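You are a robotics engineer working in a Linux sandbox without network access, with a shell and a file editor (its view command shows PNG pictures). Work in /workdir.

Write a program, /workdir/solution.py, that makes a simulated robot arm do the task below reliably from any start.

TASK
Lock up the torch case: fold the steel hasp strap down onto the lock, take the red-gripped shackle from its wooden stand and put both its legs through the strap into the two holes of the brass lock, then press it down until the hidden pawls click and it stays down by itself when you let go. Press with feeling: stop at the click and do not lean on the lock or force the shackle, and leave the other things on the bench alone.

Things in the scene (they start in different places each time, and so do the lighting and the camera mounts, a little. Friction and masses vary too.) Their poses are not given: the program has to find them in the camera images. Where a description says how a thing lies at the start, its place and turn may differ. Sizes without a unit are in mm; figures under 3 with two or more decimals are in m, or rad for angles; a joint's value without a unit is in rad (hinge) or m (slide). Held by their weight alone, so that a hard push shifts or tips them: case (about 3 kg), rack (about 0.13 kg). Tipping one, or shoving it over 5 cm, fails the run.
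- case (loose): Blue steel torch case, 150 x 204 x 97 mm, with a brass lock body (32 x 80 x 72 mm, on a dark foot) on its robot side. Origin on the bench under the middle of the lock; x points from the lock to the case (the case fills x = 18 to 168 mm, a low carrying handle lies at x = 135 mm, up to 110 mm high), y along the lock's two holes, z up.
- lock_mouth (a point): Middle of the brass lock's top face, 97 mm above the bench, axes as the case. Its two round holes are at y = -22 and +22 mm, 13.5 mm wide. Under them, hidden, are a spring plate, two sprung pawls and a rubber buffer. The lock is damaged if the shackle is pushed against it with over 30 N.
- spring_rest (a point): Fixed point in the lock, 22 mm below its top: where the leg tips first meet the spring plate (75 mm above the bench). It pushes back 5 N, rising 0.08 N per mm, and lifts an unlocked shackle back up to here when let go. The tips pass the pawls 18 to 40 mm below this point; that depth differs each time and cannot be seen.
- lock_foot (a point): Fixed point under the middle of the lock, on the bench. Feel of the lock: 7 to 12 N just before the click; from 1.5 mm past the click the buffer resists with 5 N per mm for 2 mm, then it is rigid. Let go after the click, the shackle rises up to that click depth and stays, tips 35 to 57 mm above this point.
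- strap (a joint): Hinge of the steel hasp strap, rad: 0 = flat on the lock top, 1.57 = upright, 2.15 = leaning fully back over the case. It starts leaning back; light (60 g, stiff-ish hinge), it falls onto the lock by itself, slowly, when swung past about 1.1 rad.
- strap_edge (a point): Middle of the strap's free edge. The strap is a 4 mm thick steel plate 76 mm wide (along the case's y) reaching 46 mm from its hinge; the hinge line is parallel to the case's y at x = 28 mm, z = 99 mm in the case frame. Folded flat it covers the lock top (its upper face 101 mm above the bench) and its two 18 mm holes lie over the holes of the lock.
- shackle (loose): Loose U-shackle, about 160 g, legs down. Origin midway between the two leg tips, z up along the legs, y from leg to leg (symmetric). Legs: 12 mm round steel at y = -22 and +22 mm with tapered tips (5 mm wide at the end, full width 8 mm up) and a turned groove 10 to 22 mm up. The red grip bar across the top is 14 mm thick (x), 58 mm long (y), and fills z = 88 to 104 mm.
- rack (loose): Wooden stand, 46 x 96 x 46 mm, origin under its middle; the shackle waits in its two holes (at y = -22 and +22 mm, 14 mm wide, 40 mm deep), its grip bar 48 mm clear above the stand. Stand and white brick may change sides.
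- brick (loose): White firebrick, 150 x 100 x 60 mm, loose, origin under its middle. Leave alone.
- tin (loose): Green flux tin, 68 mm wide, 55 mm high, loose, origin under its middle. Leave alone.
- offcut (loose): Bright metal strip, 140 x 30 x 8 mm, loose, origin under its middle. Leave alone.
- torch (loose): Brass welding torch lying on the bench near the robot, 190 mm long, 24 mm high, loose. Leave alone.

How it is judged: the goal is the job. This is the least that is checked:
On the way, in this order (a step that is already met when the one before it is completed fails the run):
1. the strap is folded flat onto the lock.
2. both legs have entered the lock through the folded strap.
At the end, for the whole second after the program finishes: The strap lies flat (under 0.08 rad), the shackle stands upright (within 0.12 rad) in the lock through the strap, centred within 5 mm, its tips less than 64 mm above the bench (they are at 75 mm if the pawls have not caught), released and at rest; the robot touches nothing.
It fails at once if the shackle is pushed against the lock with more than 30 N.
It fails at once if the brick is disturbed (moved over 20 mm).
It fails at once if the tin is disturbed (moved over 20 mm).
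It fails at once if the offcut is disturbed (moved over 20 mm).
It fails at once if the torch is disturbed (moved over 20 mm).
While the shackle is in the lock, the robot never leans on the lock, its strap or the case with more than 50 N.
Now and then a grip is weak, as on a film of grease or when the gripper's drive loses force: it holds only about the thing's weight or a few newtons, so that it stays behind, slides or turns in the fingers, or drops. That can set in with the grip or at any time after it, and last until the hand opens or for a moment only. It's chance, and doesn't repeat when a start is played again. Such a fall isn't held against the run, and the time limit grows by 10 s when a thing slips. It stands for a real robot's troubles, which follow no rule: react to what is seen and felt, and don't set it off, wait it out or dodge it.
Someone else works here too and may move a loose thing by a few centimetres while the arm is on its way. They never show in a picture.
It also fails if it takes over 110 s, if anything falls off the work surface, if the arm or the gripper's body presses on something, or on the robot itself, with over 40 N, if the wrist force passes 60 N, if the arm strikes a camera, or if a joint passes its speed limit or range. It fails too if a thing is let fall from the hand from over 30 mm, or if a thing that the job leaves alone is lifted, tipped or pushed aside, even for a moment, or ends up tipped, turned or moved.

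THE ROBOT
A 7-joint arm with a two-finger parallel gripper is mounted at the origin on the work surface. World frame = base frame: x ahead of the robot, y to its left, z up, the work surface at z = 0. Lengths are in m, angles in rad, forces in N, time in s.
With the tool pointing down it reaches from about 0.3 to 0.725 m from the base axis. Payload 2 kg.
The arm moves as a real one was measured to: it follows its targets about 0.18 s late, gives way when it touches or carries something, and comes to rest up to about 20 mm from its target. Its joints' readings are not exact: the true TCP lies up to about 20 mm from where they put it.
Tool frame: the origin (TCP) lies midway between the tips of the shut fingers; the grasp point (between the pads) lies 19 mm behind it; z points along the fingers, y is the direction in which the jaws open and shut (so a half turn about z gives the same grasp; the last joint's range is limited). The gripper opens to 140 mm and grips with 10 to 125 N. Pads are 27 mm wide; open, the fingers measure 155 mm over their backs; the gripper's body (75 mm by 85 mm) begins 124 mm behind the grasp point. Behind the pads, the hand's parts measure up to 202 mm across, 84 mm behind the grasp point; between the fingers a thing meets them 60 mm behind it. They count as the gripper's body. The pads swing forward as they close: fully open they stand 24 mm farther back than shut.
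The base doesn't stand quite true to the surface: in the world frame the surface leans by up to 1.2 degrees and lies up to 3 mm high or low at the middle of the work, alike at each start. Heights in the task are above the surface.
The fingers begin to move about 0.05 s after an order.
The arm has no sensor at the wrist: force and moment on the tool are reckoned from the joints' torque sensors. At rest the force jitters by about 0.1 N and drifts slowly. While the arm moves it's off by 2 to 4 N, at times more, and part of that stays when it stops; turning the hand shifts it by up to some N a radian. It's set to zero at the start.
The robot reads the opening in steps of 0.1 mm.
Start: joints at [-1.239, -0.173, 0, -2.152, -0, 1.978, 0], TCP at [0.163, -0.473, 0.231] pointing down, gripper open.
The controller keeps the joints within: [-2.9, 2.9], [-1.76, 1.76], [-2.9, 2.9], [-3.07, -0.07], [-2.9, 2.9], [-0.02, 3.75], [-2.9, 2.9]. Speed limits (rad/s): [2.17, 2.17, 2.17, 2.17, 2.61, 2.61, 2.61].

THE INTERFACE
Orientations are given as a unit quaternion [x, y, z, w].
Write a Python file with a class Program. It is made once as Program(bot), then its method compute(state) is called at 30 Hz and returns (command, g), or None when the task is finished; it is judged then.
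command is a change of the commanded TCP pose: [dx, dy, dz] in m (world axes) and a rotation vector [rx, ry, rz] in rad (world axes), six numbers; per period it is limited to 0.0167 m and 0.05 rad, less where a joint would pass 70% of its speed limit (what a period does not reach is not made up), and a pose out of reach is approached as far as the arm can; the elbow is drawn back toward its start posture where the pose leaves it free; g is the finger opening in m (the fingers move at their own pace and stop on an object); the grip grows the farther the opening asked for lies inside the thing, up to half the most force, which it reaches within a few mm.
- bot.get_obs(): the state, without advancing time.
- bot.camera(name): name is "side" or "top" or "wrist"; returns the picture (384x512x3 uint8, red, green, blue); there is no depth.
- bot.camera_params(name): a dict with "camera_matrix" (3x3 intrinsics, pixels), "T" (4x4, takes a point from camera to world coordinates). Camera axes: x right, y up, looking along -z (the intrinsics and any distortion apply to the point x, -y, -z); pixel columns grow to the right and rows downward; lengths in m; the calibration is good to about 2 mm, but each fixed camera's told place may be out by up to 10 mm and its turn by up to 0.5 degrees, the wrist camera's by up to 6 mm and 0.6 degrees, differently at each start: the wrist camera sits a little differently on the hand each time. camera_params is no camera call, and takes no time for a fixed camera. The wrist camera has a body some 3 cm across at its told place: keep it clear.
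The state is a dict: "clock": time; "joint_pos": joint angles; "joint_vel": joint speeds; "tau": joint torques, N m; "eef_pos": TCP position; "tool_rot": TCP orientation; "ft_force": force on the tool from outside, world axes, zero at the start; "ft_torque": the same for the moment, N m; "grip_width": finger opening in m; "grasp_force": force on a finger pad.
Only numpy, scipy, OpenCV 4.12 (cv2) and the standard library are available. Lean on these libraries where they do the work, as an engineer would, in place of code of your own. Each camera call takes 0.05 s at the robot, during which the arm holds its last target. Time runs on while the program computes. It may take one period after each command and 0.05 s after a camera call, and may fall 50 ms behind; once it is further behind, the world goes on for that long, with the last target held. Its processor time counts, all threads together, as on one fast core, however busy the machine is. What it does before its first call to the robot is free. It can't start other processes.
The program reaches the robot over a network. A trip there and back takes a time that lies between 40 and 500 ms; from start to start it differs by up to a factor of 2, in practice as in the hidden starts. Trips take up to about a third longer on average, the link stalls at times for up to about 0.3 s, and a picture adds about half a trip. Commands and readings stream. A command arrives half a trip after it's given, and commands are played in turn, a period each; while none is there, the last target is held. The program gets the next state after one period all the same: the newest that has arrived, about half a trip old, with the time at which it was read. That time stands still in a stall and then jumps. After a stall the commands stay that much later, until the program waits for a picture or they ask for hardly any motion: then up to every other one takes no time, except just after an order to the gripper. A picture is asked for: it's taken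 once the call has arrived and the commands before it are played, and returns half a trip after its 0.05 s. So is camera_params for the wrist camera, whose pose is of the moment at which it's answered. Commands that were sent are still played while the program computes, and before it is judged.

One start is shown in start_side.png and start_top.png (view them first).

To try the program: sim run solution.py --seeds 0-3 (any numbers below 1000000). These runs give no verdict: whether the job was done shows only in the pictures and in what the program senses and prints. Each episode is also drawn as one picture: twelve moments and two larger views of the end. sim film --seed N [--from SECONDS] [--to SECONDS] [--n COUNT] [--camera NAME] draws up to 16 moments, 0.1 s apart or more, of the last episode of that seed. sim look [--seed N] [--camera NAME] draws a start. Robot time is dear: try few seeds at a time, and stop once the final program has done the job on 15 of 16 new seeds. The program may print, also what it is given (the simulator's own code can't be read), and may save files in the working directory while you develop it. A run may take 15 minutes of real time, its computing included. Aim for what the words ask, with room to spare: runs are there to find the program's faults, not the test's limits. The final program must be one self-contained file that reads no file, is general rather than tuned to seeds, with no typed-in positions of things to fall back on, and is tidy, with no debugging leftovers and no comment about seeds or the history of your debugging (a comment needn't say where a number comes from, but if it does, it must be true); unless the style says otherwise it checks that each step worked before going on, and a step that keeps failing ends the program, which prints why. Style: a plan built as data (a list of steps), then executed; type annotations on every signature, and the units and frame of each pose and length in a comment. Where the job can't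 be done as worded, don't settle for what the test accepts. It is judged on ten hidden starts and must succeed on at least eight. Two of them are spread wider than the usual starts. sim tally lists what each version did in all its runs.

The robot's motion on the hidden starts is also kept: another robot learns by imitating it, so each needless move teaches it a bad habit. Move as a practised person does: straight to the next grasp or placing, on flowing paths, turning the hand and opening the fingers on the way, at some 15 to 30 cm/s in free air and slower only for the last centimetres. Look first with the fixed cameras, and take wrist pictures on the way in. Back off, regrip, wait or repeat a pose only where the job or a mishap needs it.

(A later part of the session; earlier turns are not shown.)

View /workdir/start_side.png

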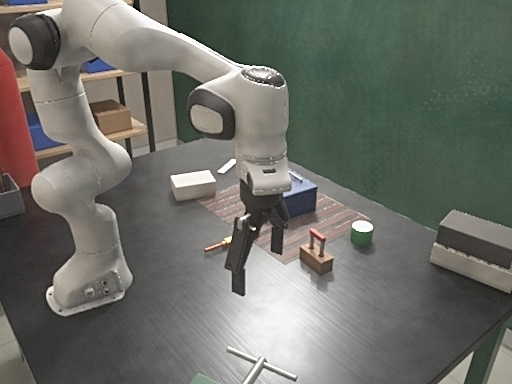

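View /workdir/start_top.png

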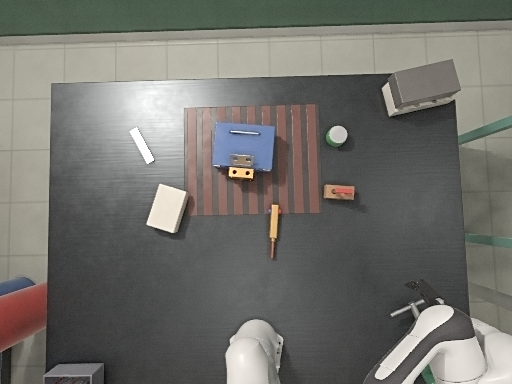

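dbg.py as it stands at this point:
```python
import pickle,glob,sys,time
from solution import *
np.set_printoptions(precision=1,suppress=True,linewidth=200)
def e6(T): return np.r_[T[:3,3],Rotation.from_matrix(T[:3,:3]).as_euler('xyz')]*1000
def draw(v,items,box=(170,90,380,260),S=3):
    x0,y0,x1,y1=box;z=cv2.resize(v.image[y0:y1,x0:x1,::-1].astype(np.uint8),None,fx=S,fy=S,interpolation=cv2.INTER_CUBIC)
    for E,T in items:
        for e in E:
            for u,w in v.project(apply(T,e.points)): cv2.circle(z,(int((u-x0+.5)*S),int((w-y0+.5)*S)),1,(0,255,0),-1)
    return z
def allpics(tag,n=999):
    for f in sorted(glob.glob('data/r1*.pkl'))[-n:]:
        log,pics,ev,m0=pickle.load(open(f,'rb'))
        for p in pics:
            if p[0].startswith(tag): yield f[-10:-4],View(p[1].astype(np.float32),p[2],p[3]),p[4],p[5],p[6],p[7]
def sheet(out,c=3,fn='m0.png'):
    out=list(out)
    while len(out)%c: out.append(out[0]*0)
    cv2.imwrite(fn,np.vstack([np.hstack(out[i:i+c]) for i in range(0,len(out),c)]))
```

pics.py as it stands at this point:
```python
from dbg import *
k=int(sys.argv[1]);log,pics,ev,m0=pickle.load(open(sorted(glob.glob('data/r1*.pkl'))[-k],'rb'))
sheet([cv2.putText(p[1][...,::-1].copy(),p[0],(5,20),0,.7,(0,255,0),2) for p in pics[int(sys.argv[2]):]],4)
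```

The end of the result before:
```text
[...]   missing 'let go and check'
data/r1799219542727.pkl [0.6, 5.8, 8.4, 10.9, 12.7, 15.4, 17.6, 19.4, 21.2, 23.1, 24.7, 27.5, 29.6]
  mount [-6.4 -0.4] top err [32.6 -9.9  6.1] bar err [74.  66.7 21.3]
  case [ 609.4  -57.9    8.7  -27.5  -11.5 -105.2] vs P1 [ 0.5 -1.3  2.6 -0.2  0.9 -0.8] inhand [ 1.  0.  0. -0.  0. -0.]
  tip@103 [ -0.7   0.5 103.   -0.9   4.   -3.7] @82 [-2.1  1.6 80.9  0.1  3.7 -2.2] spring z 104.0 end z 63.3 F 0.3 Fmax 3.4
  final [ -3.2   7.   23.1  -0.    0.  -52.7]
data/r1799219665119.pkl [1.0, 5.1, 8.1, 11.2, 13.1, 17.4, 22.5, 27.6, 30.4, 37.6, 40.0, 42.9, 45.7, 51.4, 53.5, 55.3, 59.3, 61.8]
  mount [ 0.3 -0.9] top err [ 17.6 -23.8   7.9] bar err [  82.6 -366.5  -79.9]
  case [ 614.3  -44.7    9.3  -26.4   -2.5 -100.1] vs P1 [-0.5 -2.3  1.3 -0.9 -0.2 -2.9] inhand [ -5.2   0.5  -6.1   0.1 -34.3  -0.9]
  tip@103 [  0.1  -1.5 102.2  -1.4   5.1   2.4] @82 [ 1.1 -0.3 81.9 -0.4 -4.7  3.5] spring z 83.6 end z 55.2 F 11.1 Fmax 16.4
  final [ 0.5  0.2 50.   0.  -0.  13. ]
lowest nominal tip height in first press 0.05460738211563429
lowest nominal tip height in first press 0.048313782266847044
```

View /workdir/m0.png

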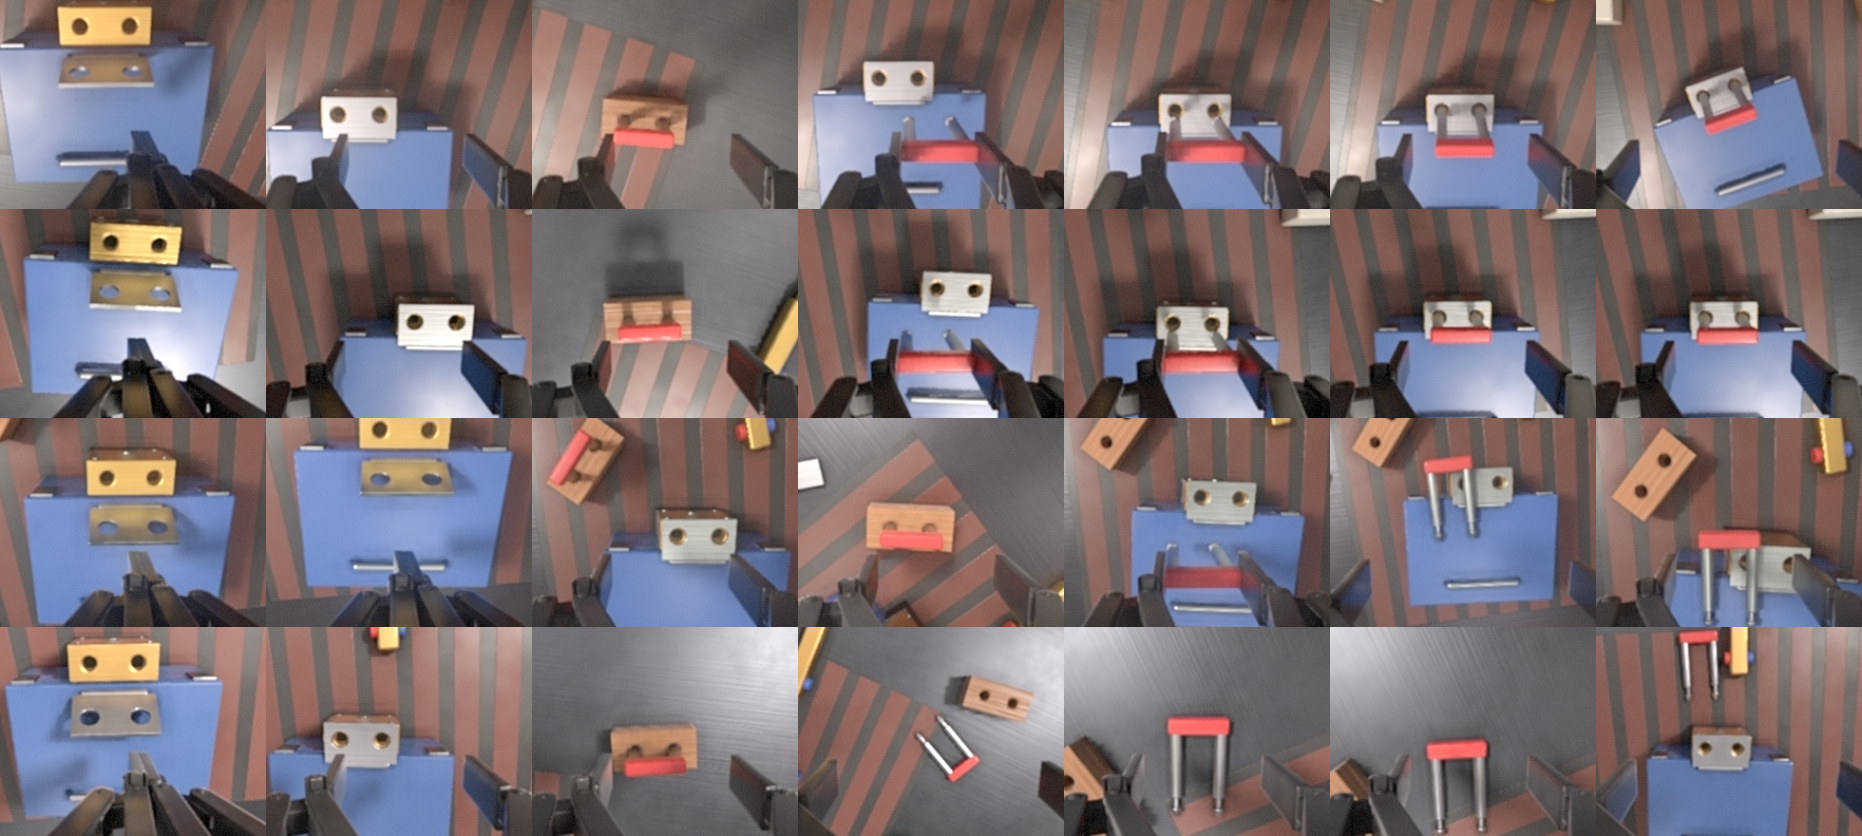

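```bash
cd /workdir; cat > t15.py <<'E'
from dbg import *
def dump(k,t0,t1,step=4):
    log,pics,ev,m0=pickle.load(open(sorted(glob.glob('data/r1*.pkl'))[-k],'rb'))
    c=[e for e in ev if e[0] in('reach behind the strap','aim the legs') and e[1]<t0][-1][2]
    for st,ref,cmd,tag in [l for l in log if t0<l[0]['clock']<t1][::step]:
        print(round(st['clock'],2),tag[:6],e6(inverse(c)@tool_pose(st)@DOWN),e6(inverse(c)@ref@DOWN)[:3],st['ft_force'],round(st['grip_width']*1e3,1),round(st['grasp_force'],1))
    for e in ev:
        if t0-2<e[1]<t1: print(e[0],e6(inverse(e[2])@e[3]))
dump(3,24,28,3);print();dump(1,22.5,38,6)
E
python3 t15.py; python3 pics.py 3 5; cp m0.png m1.png; python3 pics.py 1 3
```

View /workdir/m0.png

```text
24.03 grip t [  4.3  -1.4 202.9  -0.6  -1.2   5.4] [  3.   -0.3 155.6] [-3.3 -0.2 -1.1] 88.0 0.0
24.13 grip t [  4.1  -1.5 191.7  -0.4  -1.5   8.1] [  3.   -0.3 155.5] [-1.5  0.8  0.2] 88.0 0.0
24.22 grip t [  4.   -1.5 181.6  -0.4  -0.6   9.1] [  3.   -0.3 155.5] [-1.8  1.3  0.4] 88.0 0.0
24.32 grip t [  3.8  -1.3 169.2  -0.5   0.8   9.6] [  3.   -0.3 155.5] [-1.6  1.7  0.5] 88.0 0.0
24.42 grip t [  3.6  -1.1 160.8  -0.7   2.3   9.9] [  3.   -0.3 155.5] [-1.2 -0.3 -1.4] 88.0 0.0
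24.52 grip t [  3.1  -1.1 154.7  -1.1   4.   10.1] [  3.   -0.3 155.5] [-1.9 -1.3 -0.7] 88.0 0.0
24.62 grip t [  2.9  -1.1 153.1  -1.3   4.7  10.2] [  3.   -0.3 155.5] [-2.3 -0.3 -0.3] 88.0 0.0
24.73 grip t [  3.1  -1.  153.2  -1.1   4.   10.3] [  3.   -0.3 155.5] [-2.1 -0.6  0.1] 88.0 0.0
24.82 grip t [  3.1  -0.8 153.2  -1.1   3.7  10.6] [  3.   -0.3 155.5] [-2.  -0.5  0.1] 67.8 0.0
24.93 insert [  3.6  -0.6 154.   -1.1   1.5  11. ] [  2.9  -0.2 153.5] [-0.4 -0.1  1.8] 54.9 63.9
25.01 insert [  3.6  -0.6 154.   -1.3   1.5  11. ] [  2.9  -0.1 150.5] [-0.5 -0.5  0.6] 54.9 63.8
25.12 insert [  3.6  -0.6 154.   -1.3   1.5  11.1] [  2.9  -0.  147.5] [-0.7 -0.6  0.9] 54.9 63.8
25.23 insert [  3.6  -0.6 154.   -1.3   1.5  11.1] [  2.8   0.  144.5] [-0.7 -0.6  0.9] 54.9 63.8
25.33 insert [  3.6  -0.6 154.   -1.3   1.5  11.1] [  2.8   0.1 141.5] [-0.6 -0.5  0.9] 54.9 63.8
25.42 insert [  3.6  -0.6 154.   -1.3   1.5  11.1] [  2.8   0.2 138.5] [-0.6 -0.5  0.9] 54.9 63.8
25.53 insert [  3.8  -0.6 153.9  -1.2   1.   11. ] [  2.7   0.3 135.5] [-1.5 -0.6  3.1] 54.9 63.8
25.63 insert [  3.9  -0.6 153.9  -1.    0.4  11. ] [  2.7   0.4 132.5] [-1.9 -0.8  4.8] 54.9 64.0
25.73 insert [  4.1  -0.6 153.8  -1.   -0.2  10.9] [  2.7   0.5 129.5] [-2.3 -0.8  6.6] 54.9 64.1
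25.83 insert [  4.7  -0.5 153.7  -0.6  -1.9  10.9] [  2.6   0.5 126.5] [-2.3 -0.6  7.9] 54.9 64.3
25.93 insert [  5.2  -0.3 153.7  -0.2  -3.7  10.9] [  2.6   0.6 123.6] [-3.  -0.5  9.6] 54.9 64.5
26.0 insert [  5.3  -0.3 153.6  -0.3  -4.   10.9] [  2.6   0.7 120.6] [-3.4 -0.7 11.1] 55.1 64.6
26.13 insert [  5.5  -0.3 153.5  -0.3  -4.8  10.9] [  2.6   0.7 119.6] [-4.2 -0.8 13.3] 55.1 64.8
26.23 insert [  5.6  -0.3 153.5  -0.2  -5.8  10.9] [  2.6   0.7 119.5] [-4.7 -0.5 14.8] 55.1 64.9
26.32 insert [  5.7  -0.3 153.4   0.   -6.8  11. ] [  2.6   0.7 119.5] [-5.  -0.5 16.1] 55.1 65.0
26.43 let go [  5.7  -0.3 153.4   0.4  -8.4  11. ] [  3.    0.6 123.6] [-5.2 -0.4 17.7] 55.1 65.2
26.53 let go [  5.7  -0.3 153.3   0.8 -10.   11. ] [  5.    0.1 142.4] [-5.5 -0.3 19.3] 55.1 65.3
26.63 let go [  5.7  -0.3 153.3   1.1 -11.1  11.1] [  5.6  -0.1 148.4] [-5.1 -0.6 19.2] 55.1 65.3
26.73 let go [  5.6  -0.3 153.3   1.3 -11.7  11.1] [  5.6  -0.1 148.4] [-5.  -0.5 19. ] 55.1 65.3
26.82 let go [  5.6  -0.3 153.3   1.3 -11.9  11.1] [  5.6  -0.1 148.4] [-4.8 -0.4 19.2] 55.1 65.3
26.93 let go [  5.6  -0.3 153.5   1.4 -12.1  11.1] [  5.6  -0.1 148.5] [-4.6 -0.4 15.8] 55.1 65.1
27.0 let go [  5.7  -0.1 153.8   1.5 -12.6  11.2] [  5.6  -0.1 150.5] [-4.3 -0.   9.6] 54.9 64.6
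27.13 let go [  5.    0.1 152.3   0.8 -10.4  11.9] [  5.5  -0.  158.1] [-0.9  0.1  0.8] 69.0 0.0
27.22 let go [  4.5  -0.4 150.   -0.5  -7.3  11.5] [  5.3   0.1 172.7] [-0.3 -0.3  0.4] 87.2 0.0
27.32 let go [  4.3  -1.2 148.3  -1.6  -5.   10.5] [  5.1   0.2 191.1] [-0.3 -0.7  0.5] 88.0 0.0
27.43 let go [  4.3  -1.6 147.8  -2.   -4.3  10. ] [  4.8   0.3 206.6] [-0.5 -0.4  0.1] 88.0 0.0
27.53 let go [  4.5  -1.6 148.   -1.8  -4.8  10. ] [  4.7   0.4 215.3] [-0.9 -0.5 -0.5] 88.0 0.0
27.62 let go [  6.2  -1.  150.   -0.8  -8.4  10. ] [  4.7   0.4 217.8] [-0.9 -0.7 -0.4] 88.0 0.0
27.73 let go [  7.3  -0.7 156.5  -1.2  -7.9   9.8] [  4.7   0.4 218. ] [-0.2 -0.9 -1.6] 88.0 0.0
27.83 let go [  7.2  -0.9 171.3  -2.9  -3.7   9.4] [  4.7   0.4 218. ] [-0.5 -0.4 -0.6] 88.0 0.0
27.91 let go [  7.   -0.8 185.2  -2.6  -2.5   8.4] [  4.7   0.4 218. ] [-1.4 -0.4  0.1] 88.0 0.0
reach for the shackle [ 3.3 -0.7 72.5  0.  -0.  12.3]
grip the shackle [ 3.3 -0.7 72.5  0.  -0.  12.3]
insert and press [ 3.3 -0.7 72.5  0.  -0.  12.3]

22.52 grip t [ -135.7   316.8    74.4   -22.2     3.5 -1930.7] [-133.4  319.    81.3] [1.  0.3 1. ] 88.0 0.0
22.7 grip t [ -135.6   316.7    74.4   -22.2     3.4 -1930.8] [-131.7  324.    78. ] [1.  0.3 1. ] 88.0 0.0
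22.93 grip t [ -135.6   316.7    74.4   -22.1     3.4 -1930.9] [-127.2  336.9   67.6] [0.9 0.3 1.2] 88.0 0.0
23.1 grip t [ -135.5   316.7    74.5   -22.      3.6 -1930.9] [-126.   340.7   58.5] [0.8 0.4 1.1] 76.0 0.0
23.32 grip t [ -135.    317.5    76.6   -19.9     6.4 -1930.2] [-126.   341.    50.5] [ 1.4 -0.   1.3] 76.0 0.0
23.52 grip t [ -135.9   323.6    75.5   -18.4     8.8 -1928.9] [-126.   341.2   42.5] [ 1.3 -0.3  2.3] 76.0 0.0
23.7 grip t [ -133.9   333.5    68.4   -18.6    10.1 -1928. ] [-126.   341.4   34.5] [ 2.7 -0.7  2.4] 76.0 0.0
23.91 grip t [ -131.8   338.2    55.5   -20.8     8.  -1927.4] [-126.   341.6   26.5] [ 1.3 -0.6  1.7] 76.0 0.0
24.11 grip t [ -130.2   337.8    46.9   -20.4     6.3 -1928.4] [-126.1  341.8   19.4] [ 0.7 -0.2  2.6] 76.0 0.0
24.32 grip t [ -129.3   338.5    39.8   -19.9     6.8 -1928.6] [-126.1  341.8   16.9] [ 0.8 -0.3  3.6] 76.0 0.0
24.52 grip t [ -128.4   339.1    32.4   -19.6     7.3 -1928.9] [-126.1  341.8   16.9] [1.4 0.1 2. ] 76.0 0.0
24.72 grip t [ -128.5   339.     23.7   -19.9     7.3 -1929.5] [-126.1  341.8   16.9] [3.1 0.2 3.3] 76.0 0.0
24.93 grip t [ -128.9   339.     17.1   -20.7     6.7 -1929.4] [-126.1  341.8   16.9] [3.1 0.9 2.1] 76.0 0.0
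25.12 grip t [ -128.9   339.     15.6   -21.      6.5 -1929.4] [-126.1  341.8   16.9] [2.8 1.4 2.2] 76.0 0.0
25.32 grip t [ -128.4   339.3    15.7   -20.1     7.8 -1929.5] [-126.1  341.8   16.9] [3.8 0.8 7.2] 51.6 2.9
25.52 grip t [ -126.8   339.7    16.5   -17.3    11.4 -1930.4] [-126.1  341.8   16.9] [2.5 0.7 3. ] 45.0 0.7
25.72 grip t [ -126.8   339.7    16.5   -17.3    11.4 -1930.4] [-126.1  341.8   18.3] [2.2 0.8 2.6] 45.0 0.7
25.93 grip t [ -126.9   339.7    16.5   -17.3    11.3 -1930.3] [-126.   341.4   32.7] [1.8 1.  1. ] 52.9 0.0
26.12 grip t [ -127.6   340.2    16.3   -17.6    10.8 -1928.9] [-126.   340.8   57.7] [2.1 0.5 1.2] 76.0 0.0
26.3 grip t [ -127.8   340.4    16.3   -17.6    10.8 -1928.6] [-125.9  340.3   74.5] [2.  0.5 1.1] 76.0 0.0
26.51 grip t [ -126.9   340.9    18.3   -15.7    13.4 -1928.7] [-125.9  340.3   76.9] [ 1.4 -0.1 -0.4] 76.0 0.0
26.72 reach  [ -127.9   339.3    34.9   -15.5    11.9 -1928.8] [-125.9  340.3   76.9] [ 1.2 -0.8  0.9] 76.0 0.0
27.71 grip t [ -125.8   338.6    77.9   -12.2    13.1 -1929.4] [-126.   340.3   76.8] [1.4 0.6 0.8] 88.0 0.0
27.89 grip t [ -125.8   338.6    77.9   -12.2    13.1 -1929.4] [-127.5  340.9   71.5] [1.4 0.5 1. ] 88.0 0.0
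28.11 grip t [ -125.8   338.6    77.9   -12.2    13.1 -1929.4] [-130.1  341.9   59.1] [1.4 0.5 0.9] 88.0 0.0
28.31 grip t [ -125.9   338.6    77.9   -12.2    13.1 -1929.5] [-130.4  342.2   50.6] [1.3 0.4 1. ] 76.0 0.0
28.48 grip t [ -126.5   338.3    77.3   -13.1    12.  -1928.7] [-130.4  342.4   42.6] [1.6 1.1 1.2] 76.0 0.0
28.71 grip t [ -130.8   337.5    69.1   -15.8     8.4 -1899.5] [-130.5  342.6   34.6] [2.1 2.  1.8] 76.0 0.0
28.89 grip t [ -132.8   338.3    56.8   -17.1     7.6 -1883. ] [-130.5  342.8   26.6] [0.8 1.1 0. ] 76.0 0.0
29.1 grip t [ -133.    339.1    46.5   -18.2     7.  -1879.5] [-130.5  343.    18.6] [2.7 0.4 1.7] 76.0 0.0
29.27 grip t [ -132.9   339.5    40.4   -18.2     7.6 -1879. ] [-130.5  343.2   13.4] [ 2.4 -0.2  1.7] 76.0 0.0
29.5 grip t [ -133.1   339.9    31.5   -18.4     8.1 -1878.8] [-130.5  343.2   12.6] [2.4 0.2 3.1] 76.0 0.0
29.71 grip t [ -133.3   340.2    23.2   -18.8     8.4 -1878.8] [-130.5  343.2   12.6] [ 3.  -0.6  2.9] 76.0 0.0
29.9 grip t [ -133.4   340.5    15.9   -19.4     8.3 -1878.7] [-130.5  343.2   12.6] [ 2.2 -1.4  1.7] 76.0 0.0
30.11 grip t [ -133.6   340.6    11.6   -20.1     7.7 -1878.5] [-130.5  343.2   12.6] [ 1.1 -0.5  2. ] 76.0 0.0
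30.28 grip t [ -133.6   340.7    11.4   -20.      7.7 -1878.4] [-130.5  343.2   12.6] [ 0.8 -0.6  2.2] 71.9 0.0
30.48 swing  [ -132.8   341.1    12.1   -18.3     9.7 -1878.3] [-130.5  343.2   13.6] [ 1.1 -0.9  5.4] 53.3 63.2
30.7 swing  [ -132.8   341.1    12.1   -18.1     9.6 -1878.3] [-130.5  342.7   31.4] [ 1.  -0.8  4.6] 53.3 63.1
30.89 swing  [ -132.8   341.1    12.2   -18.      9.6 -1878.2] [-130.4  341.7   69.3] [ 1.1 -0.8  4. ] 53.3 63.1
31.09 swing  [ -132.8   341.1    12.2   -17.9     9.6 -1878.2] [-130.3  340.7  109.2] [ 1.2 -0.9  2. ] 53.3 62.9
31.29 swing  [ -131.9   341.7    14.3   -15.9    12.3 -1878.2] [-130.2  338.4  147.5] [-0.  -0.1 -1.2] 53.3 62.7
31.51 swing  [ -132.2   340.3    37.5   -16.1     9.7 -1878.4] [-130.3  320.9  166.2] [ 1.1  1.4 -2.4] 53.3 62.7
31.68 swing  [ -130.2   339.9    75.    -15.7     7.2 -1878.9] [-130.5  289.4  166.6] [ 1.3 -0.4 -2.6] 53.3 62.7
31.91 swing  [ -128.5   338.8   127.3   -12.4     8.6 -1878.3] [-130.7  257.   165.8] [ 1.4  0.4 -0.5] 53.3 62.8
32.1 swing  [ -128.4   334.    158.1    -9.7    14.5 -1833.3] [-130.8  224.5  165. ] [-0.2  0.3 -0.9] 53.3 62.8
32.29 swing  [ -126.4   313.5   168.9   -12.2    25.9 -1703.3] [-131.   192.   164.1] [1.1 2.7 0.2] 53.3 62.8
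32.48 swing  [ -128.4   275.6   166.3   -30.7    35.2 -1540.2] [-131.2  159.6  163.3] [1.9 0.  1.4] 53.3 62.7
32.71 swing  [ -128.7   236.9   164.    -31.2    66.7 -1339.9] [-131.4  127.1  162.5] [ 1.9  1.7 -2.2] 53.3 62.7
32.9 swing  [ -128.6   206.2   163.    -23.4    90.  -1170.7] [-131.6   94.6  161.6] [ 0.1  0.2 -0.6] 53.3 62.7
33.11 swing  [-125.3  174.5  161.6   -4.7  106.7 -987.4] [-131.8   62.2  160.8] [-0.9  1.1 -1. ] 53.3 62.8
33.27 swing  [-122.7  149.2  159.9    6.4  114.  -845.9] [-132.    29.8  159.9] [1.4 0.8 0.1] 53.3 62.7
33.51 swing  [-130.8  109.9  157.9    0.7  145.9 -632.4] [-132.3    5.2  153. ] [ 0.5 -0.4 -0.6] 53.3 62.7
33.71 swing  [-136.5   80.5  157.    11.3  170.2 -454.2] [-133.    0.  131.] [-1.9  0.2 -0.4] 53.3 62.7
33.88 swing  [-138.5   53.8  159.4   18.8  178.8 -295.8] [-133.8   -0.   105.7] [ 1.1  1.  -1.4] 53.3 62.7
34.11 swing  [-135.9   18.4  161.4    9.9  183.5 -108.5] [-134.2    0.    91.2] [-0.3 -0.1 -1.1] 53.3 62.8
34.31 swing  [-136.4    1.8  148.8    3.4  223.   -24.9] [-134.3   -0.    89.9] [-2.3 -0.9  1.7] 53.3 62.8
34.51 swing  [-138.3   -4.5  124.   -11.6  291.8   -6.3] [-133.4   -0.    90.6] [ 0.1  0.9 -0.2] 53.3 62.8
34.71 swing  [-138.1   -2.9   97.9  -12.3  359.7   -3.2] [-127.    -0.    95.4] [-0.1  0.8 -2. ] 53.3 62.8
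34.91 swing  [-135.    -2.6   84.   -12.1  390.    -3.4] [-117.6   -0.   102.7] [-0.2 -1.6 -1.4] 57.5 5.6
35.07 swing  [-132.3   -2.3   84.6  -10.   390.7   -3.2] [-108.1   -0.   110. ] [-0.5 -0.8  0.2] 57.7 2.2
35.3 swing  [-128.9   -1.2   89.4   -5.4  387.8   -1.2] [-98.6   0.  117.3] [-1.3 -1.  -1.1] 57.7 2.1
35.5 swing  [-122.5   -0.3   96.6   -1.5  379.6    0.1] [-88.8  -0.  124.1] [-1.  -1.4 -0.3] 57.7 1.9
35.66 swing  [-115.6    0.1  103.3    1.   372.3    0.4] [-78.1   0.  129.5] [-1.4 -0.1 -0.2] 57.7 1.8
35.9 swing  [-104.6    0.6  112.4    3.8  363.1    1. ] [-67.1  -0.  134.3] [-1.5 -0.3  0.9] 57.7 0.1
36.11 swing  [-94.3   1.1 122.4   6.4 352.1   1.7] [-56.1  -0.  139. ] [-1.5  0.2  0.8] 57.7 0.0
36.3 swing  [-85.    1.5 128.9   8.6 333.3   2.1] [-44.7  -0.  142.5] [-2.   0.9  1. ] 57.7 0.0
36.51 swing  [-69.1  -0.9 132.8  -0.3 286.7   4.6] [-33.  -0. 145.] [-1.9  0.8  0.7] 57.7 0.0
36.68 swing  [-54.8  -1.4 136.9  -5.5 227.3   3.3] [-24.5  -0.  146.7] [-1.3 -0.6  2. ] 57.7 0.0
36.91 swing  [-44.3  -1.4 142.1  -7.2 157.1   3. ] [-23.  -0. 147.] [-3.   0.7  1.1] 57.7 0.0
37.11 swing  [-33.5  -1.3 145.3  -7.6  92.2   3.1] [-23.  -0. 147.] [-1.1  0.9  1.2] 57.7 0.0
37.31 swing  [-23.6  -1.3 147.2  -7.6  33.1   3.2] [-23.1  -0.  147.1] [0.8 0.9 2.7] 57.7 0.0
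37.51 swing  [-21.1  -1.1 148.6  -6.5   5.8   3.3] [-37.1   0.  152.8] [-0.2 -1.   2.2] 57.7 0.0
37.67 carry  [-21.6  -0.9 149.1  -5.4   1.9   3.2] [-40.  -0. 154.] [-0.  -1.1  1.6] 57.7 0.0
37.91 search [-21.6  -0.9 149.2  -4.4   0.6   2.8] [-40.   -0.1 157.7] [ 0.2 -1.2  1.9] 45.3 0.0
reach for the shackle [ -126.3   344.    -68.1   -11.1    23.1 -1930.8]
reach for the shackle [ -130.7   345.4   -72.4    -9.8    23.7 -1875.3]
grip the shackle [ -130.7   345.4   -72.4    -9.8    23.7 -1875.3]
swing the legs down [ -130.7   345.4   -72.4    -9.8    23.7 -1875.3]
```

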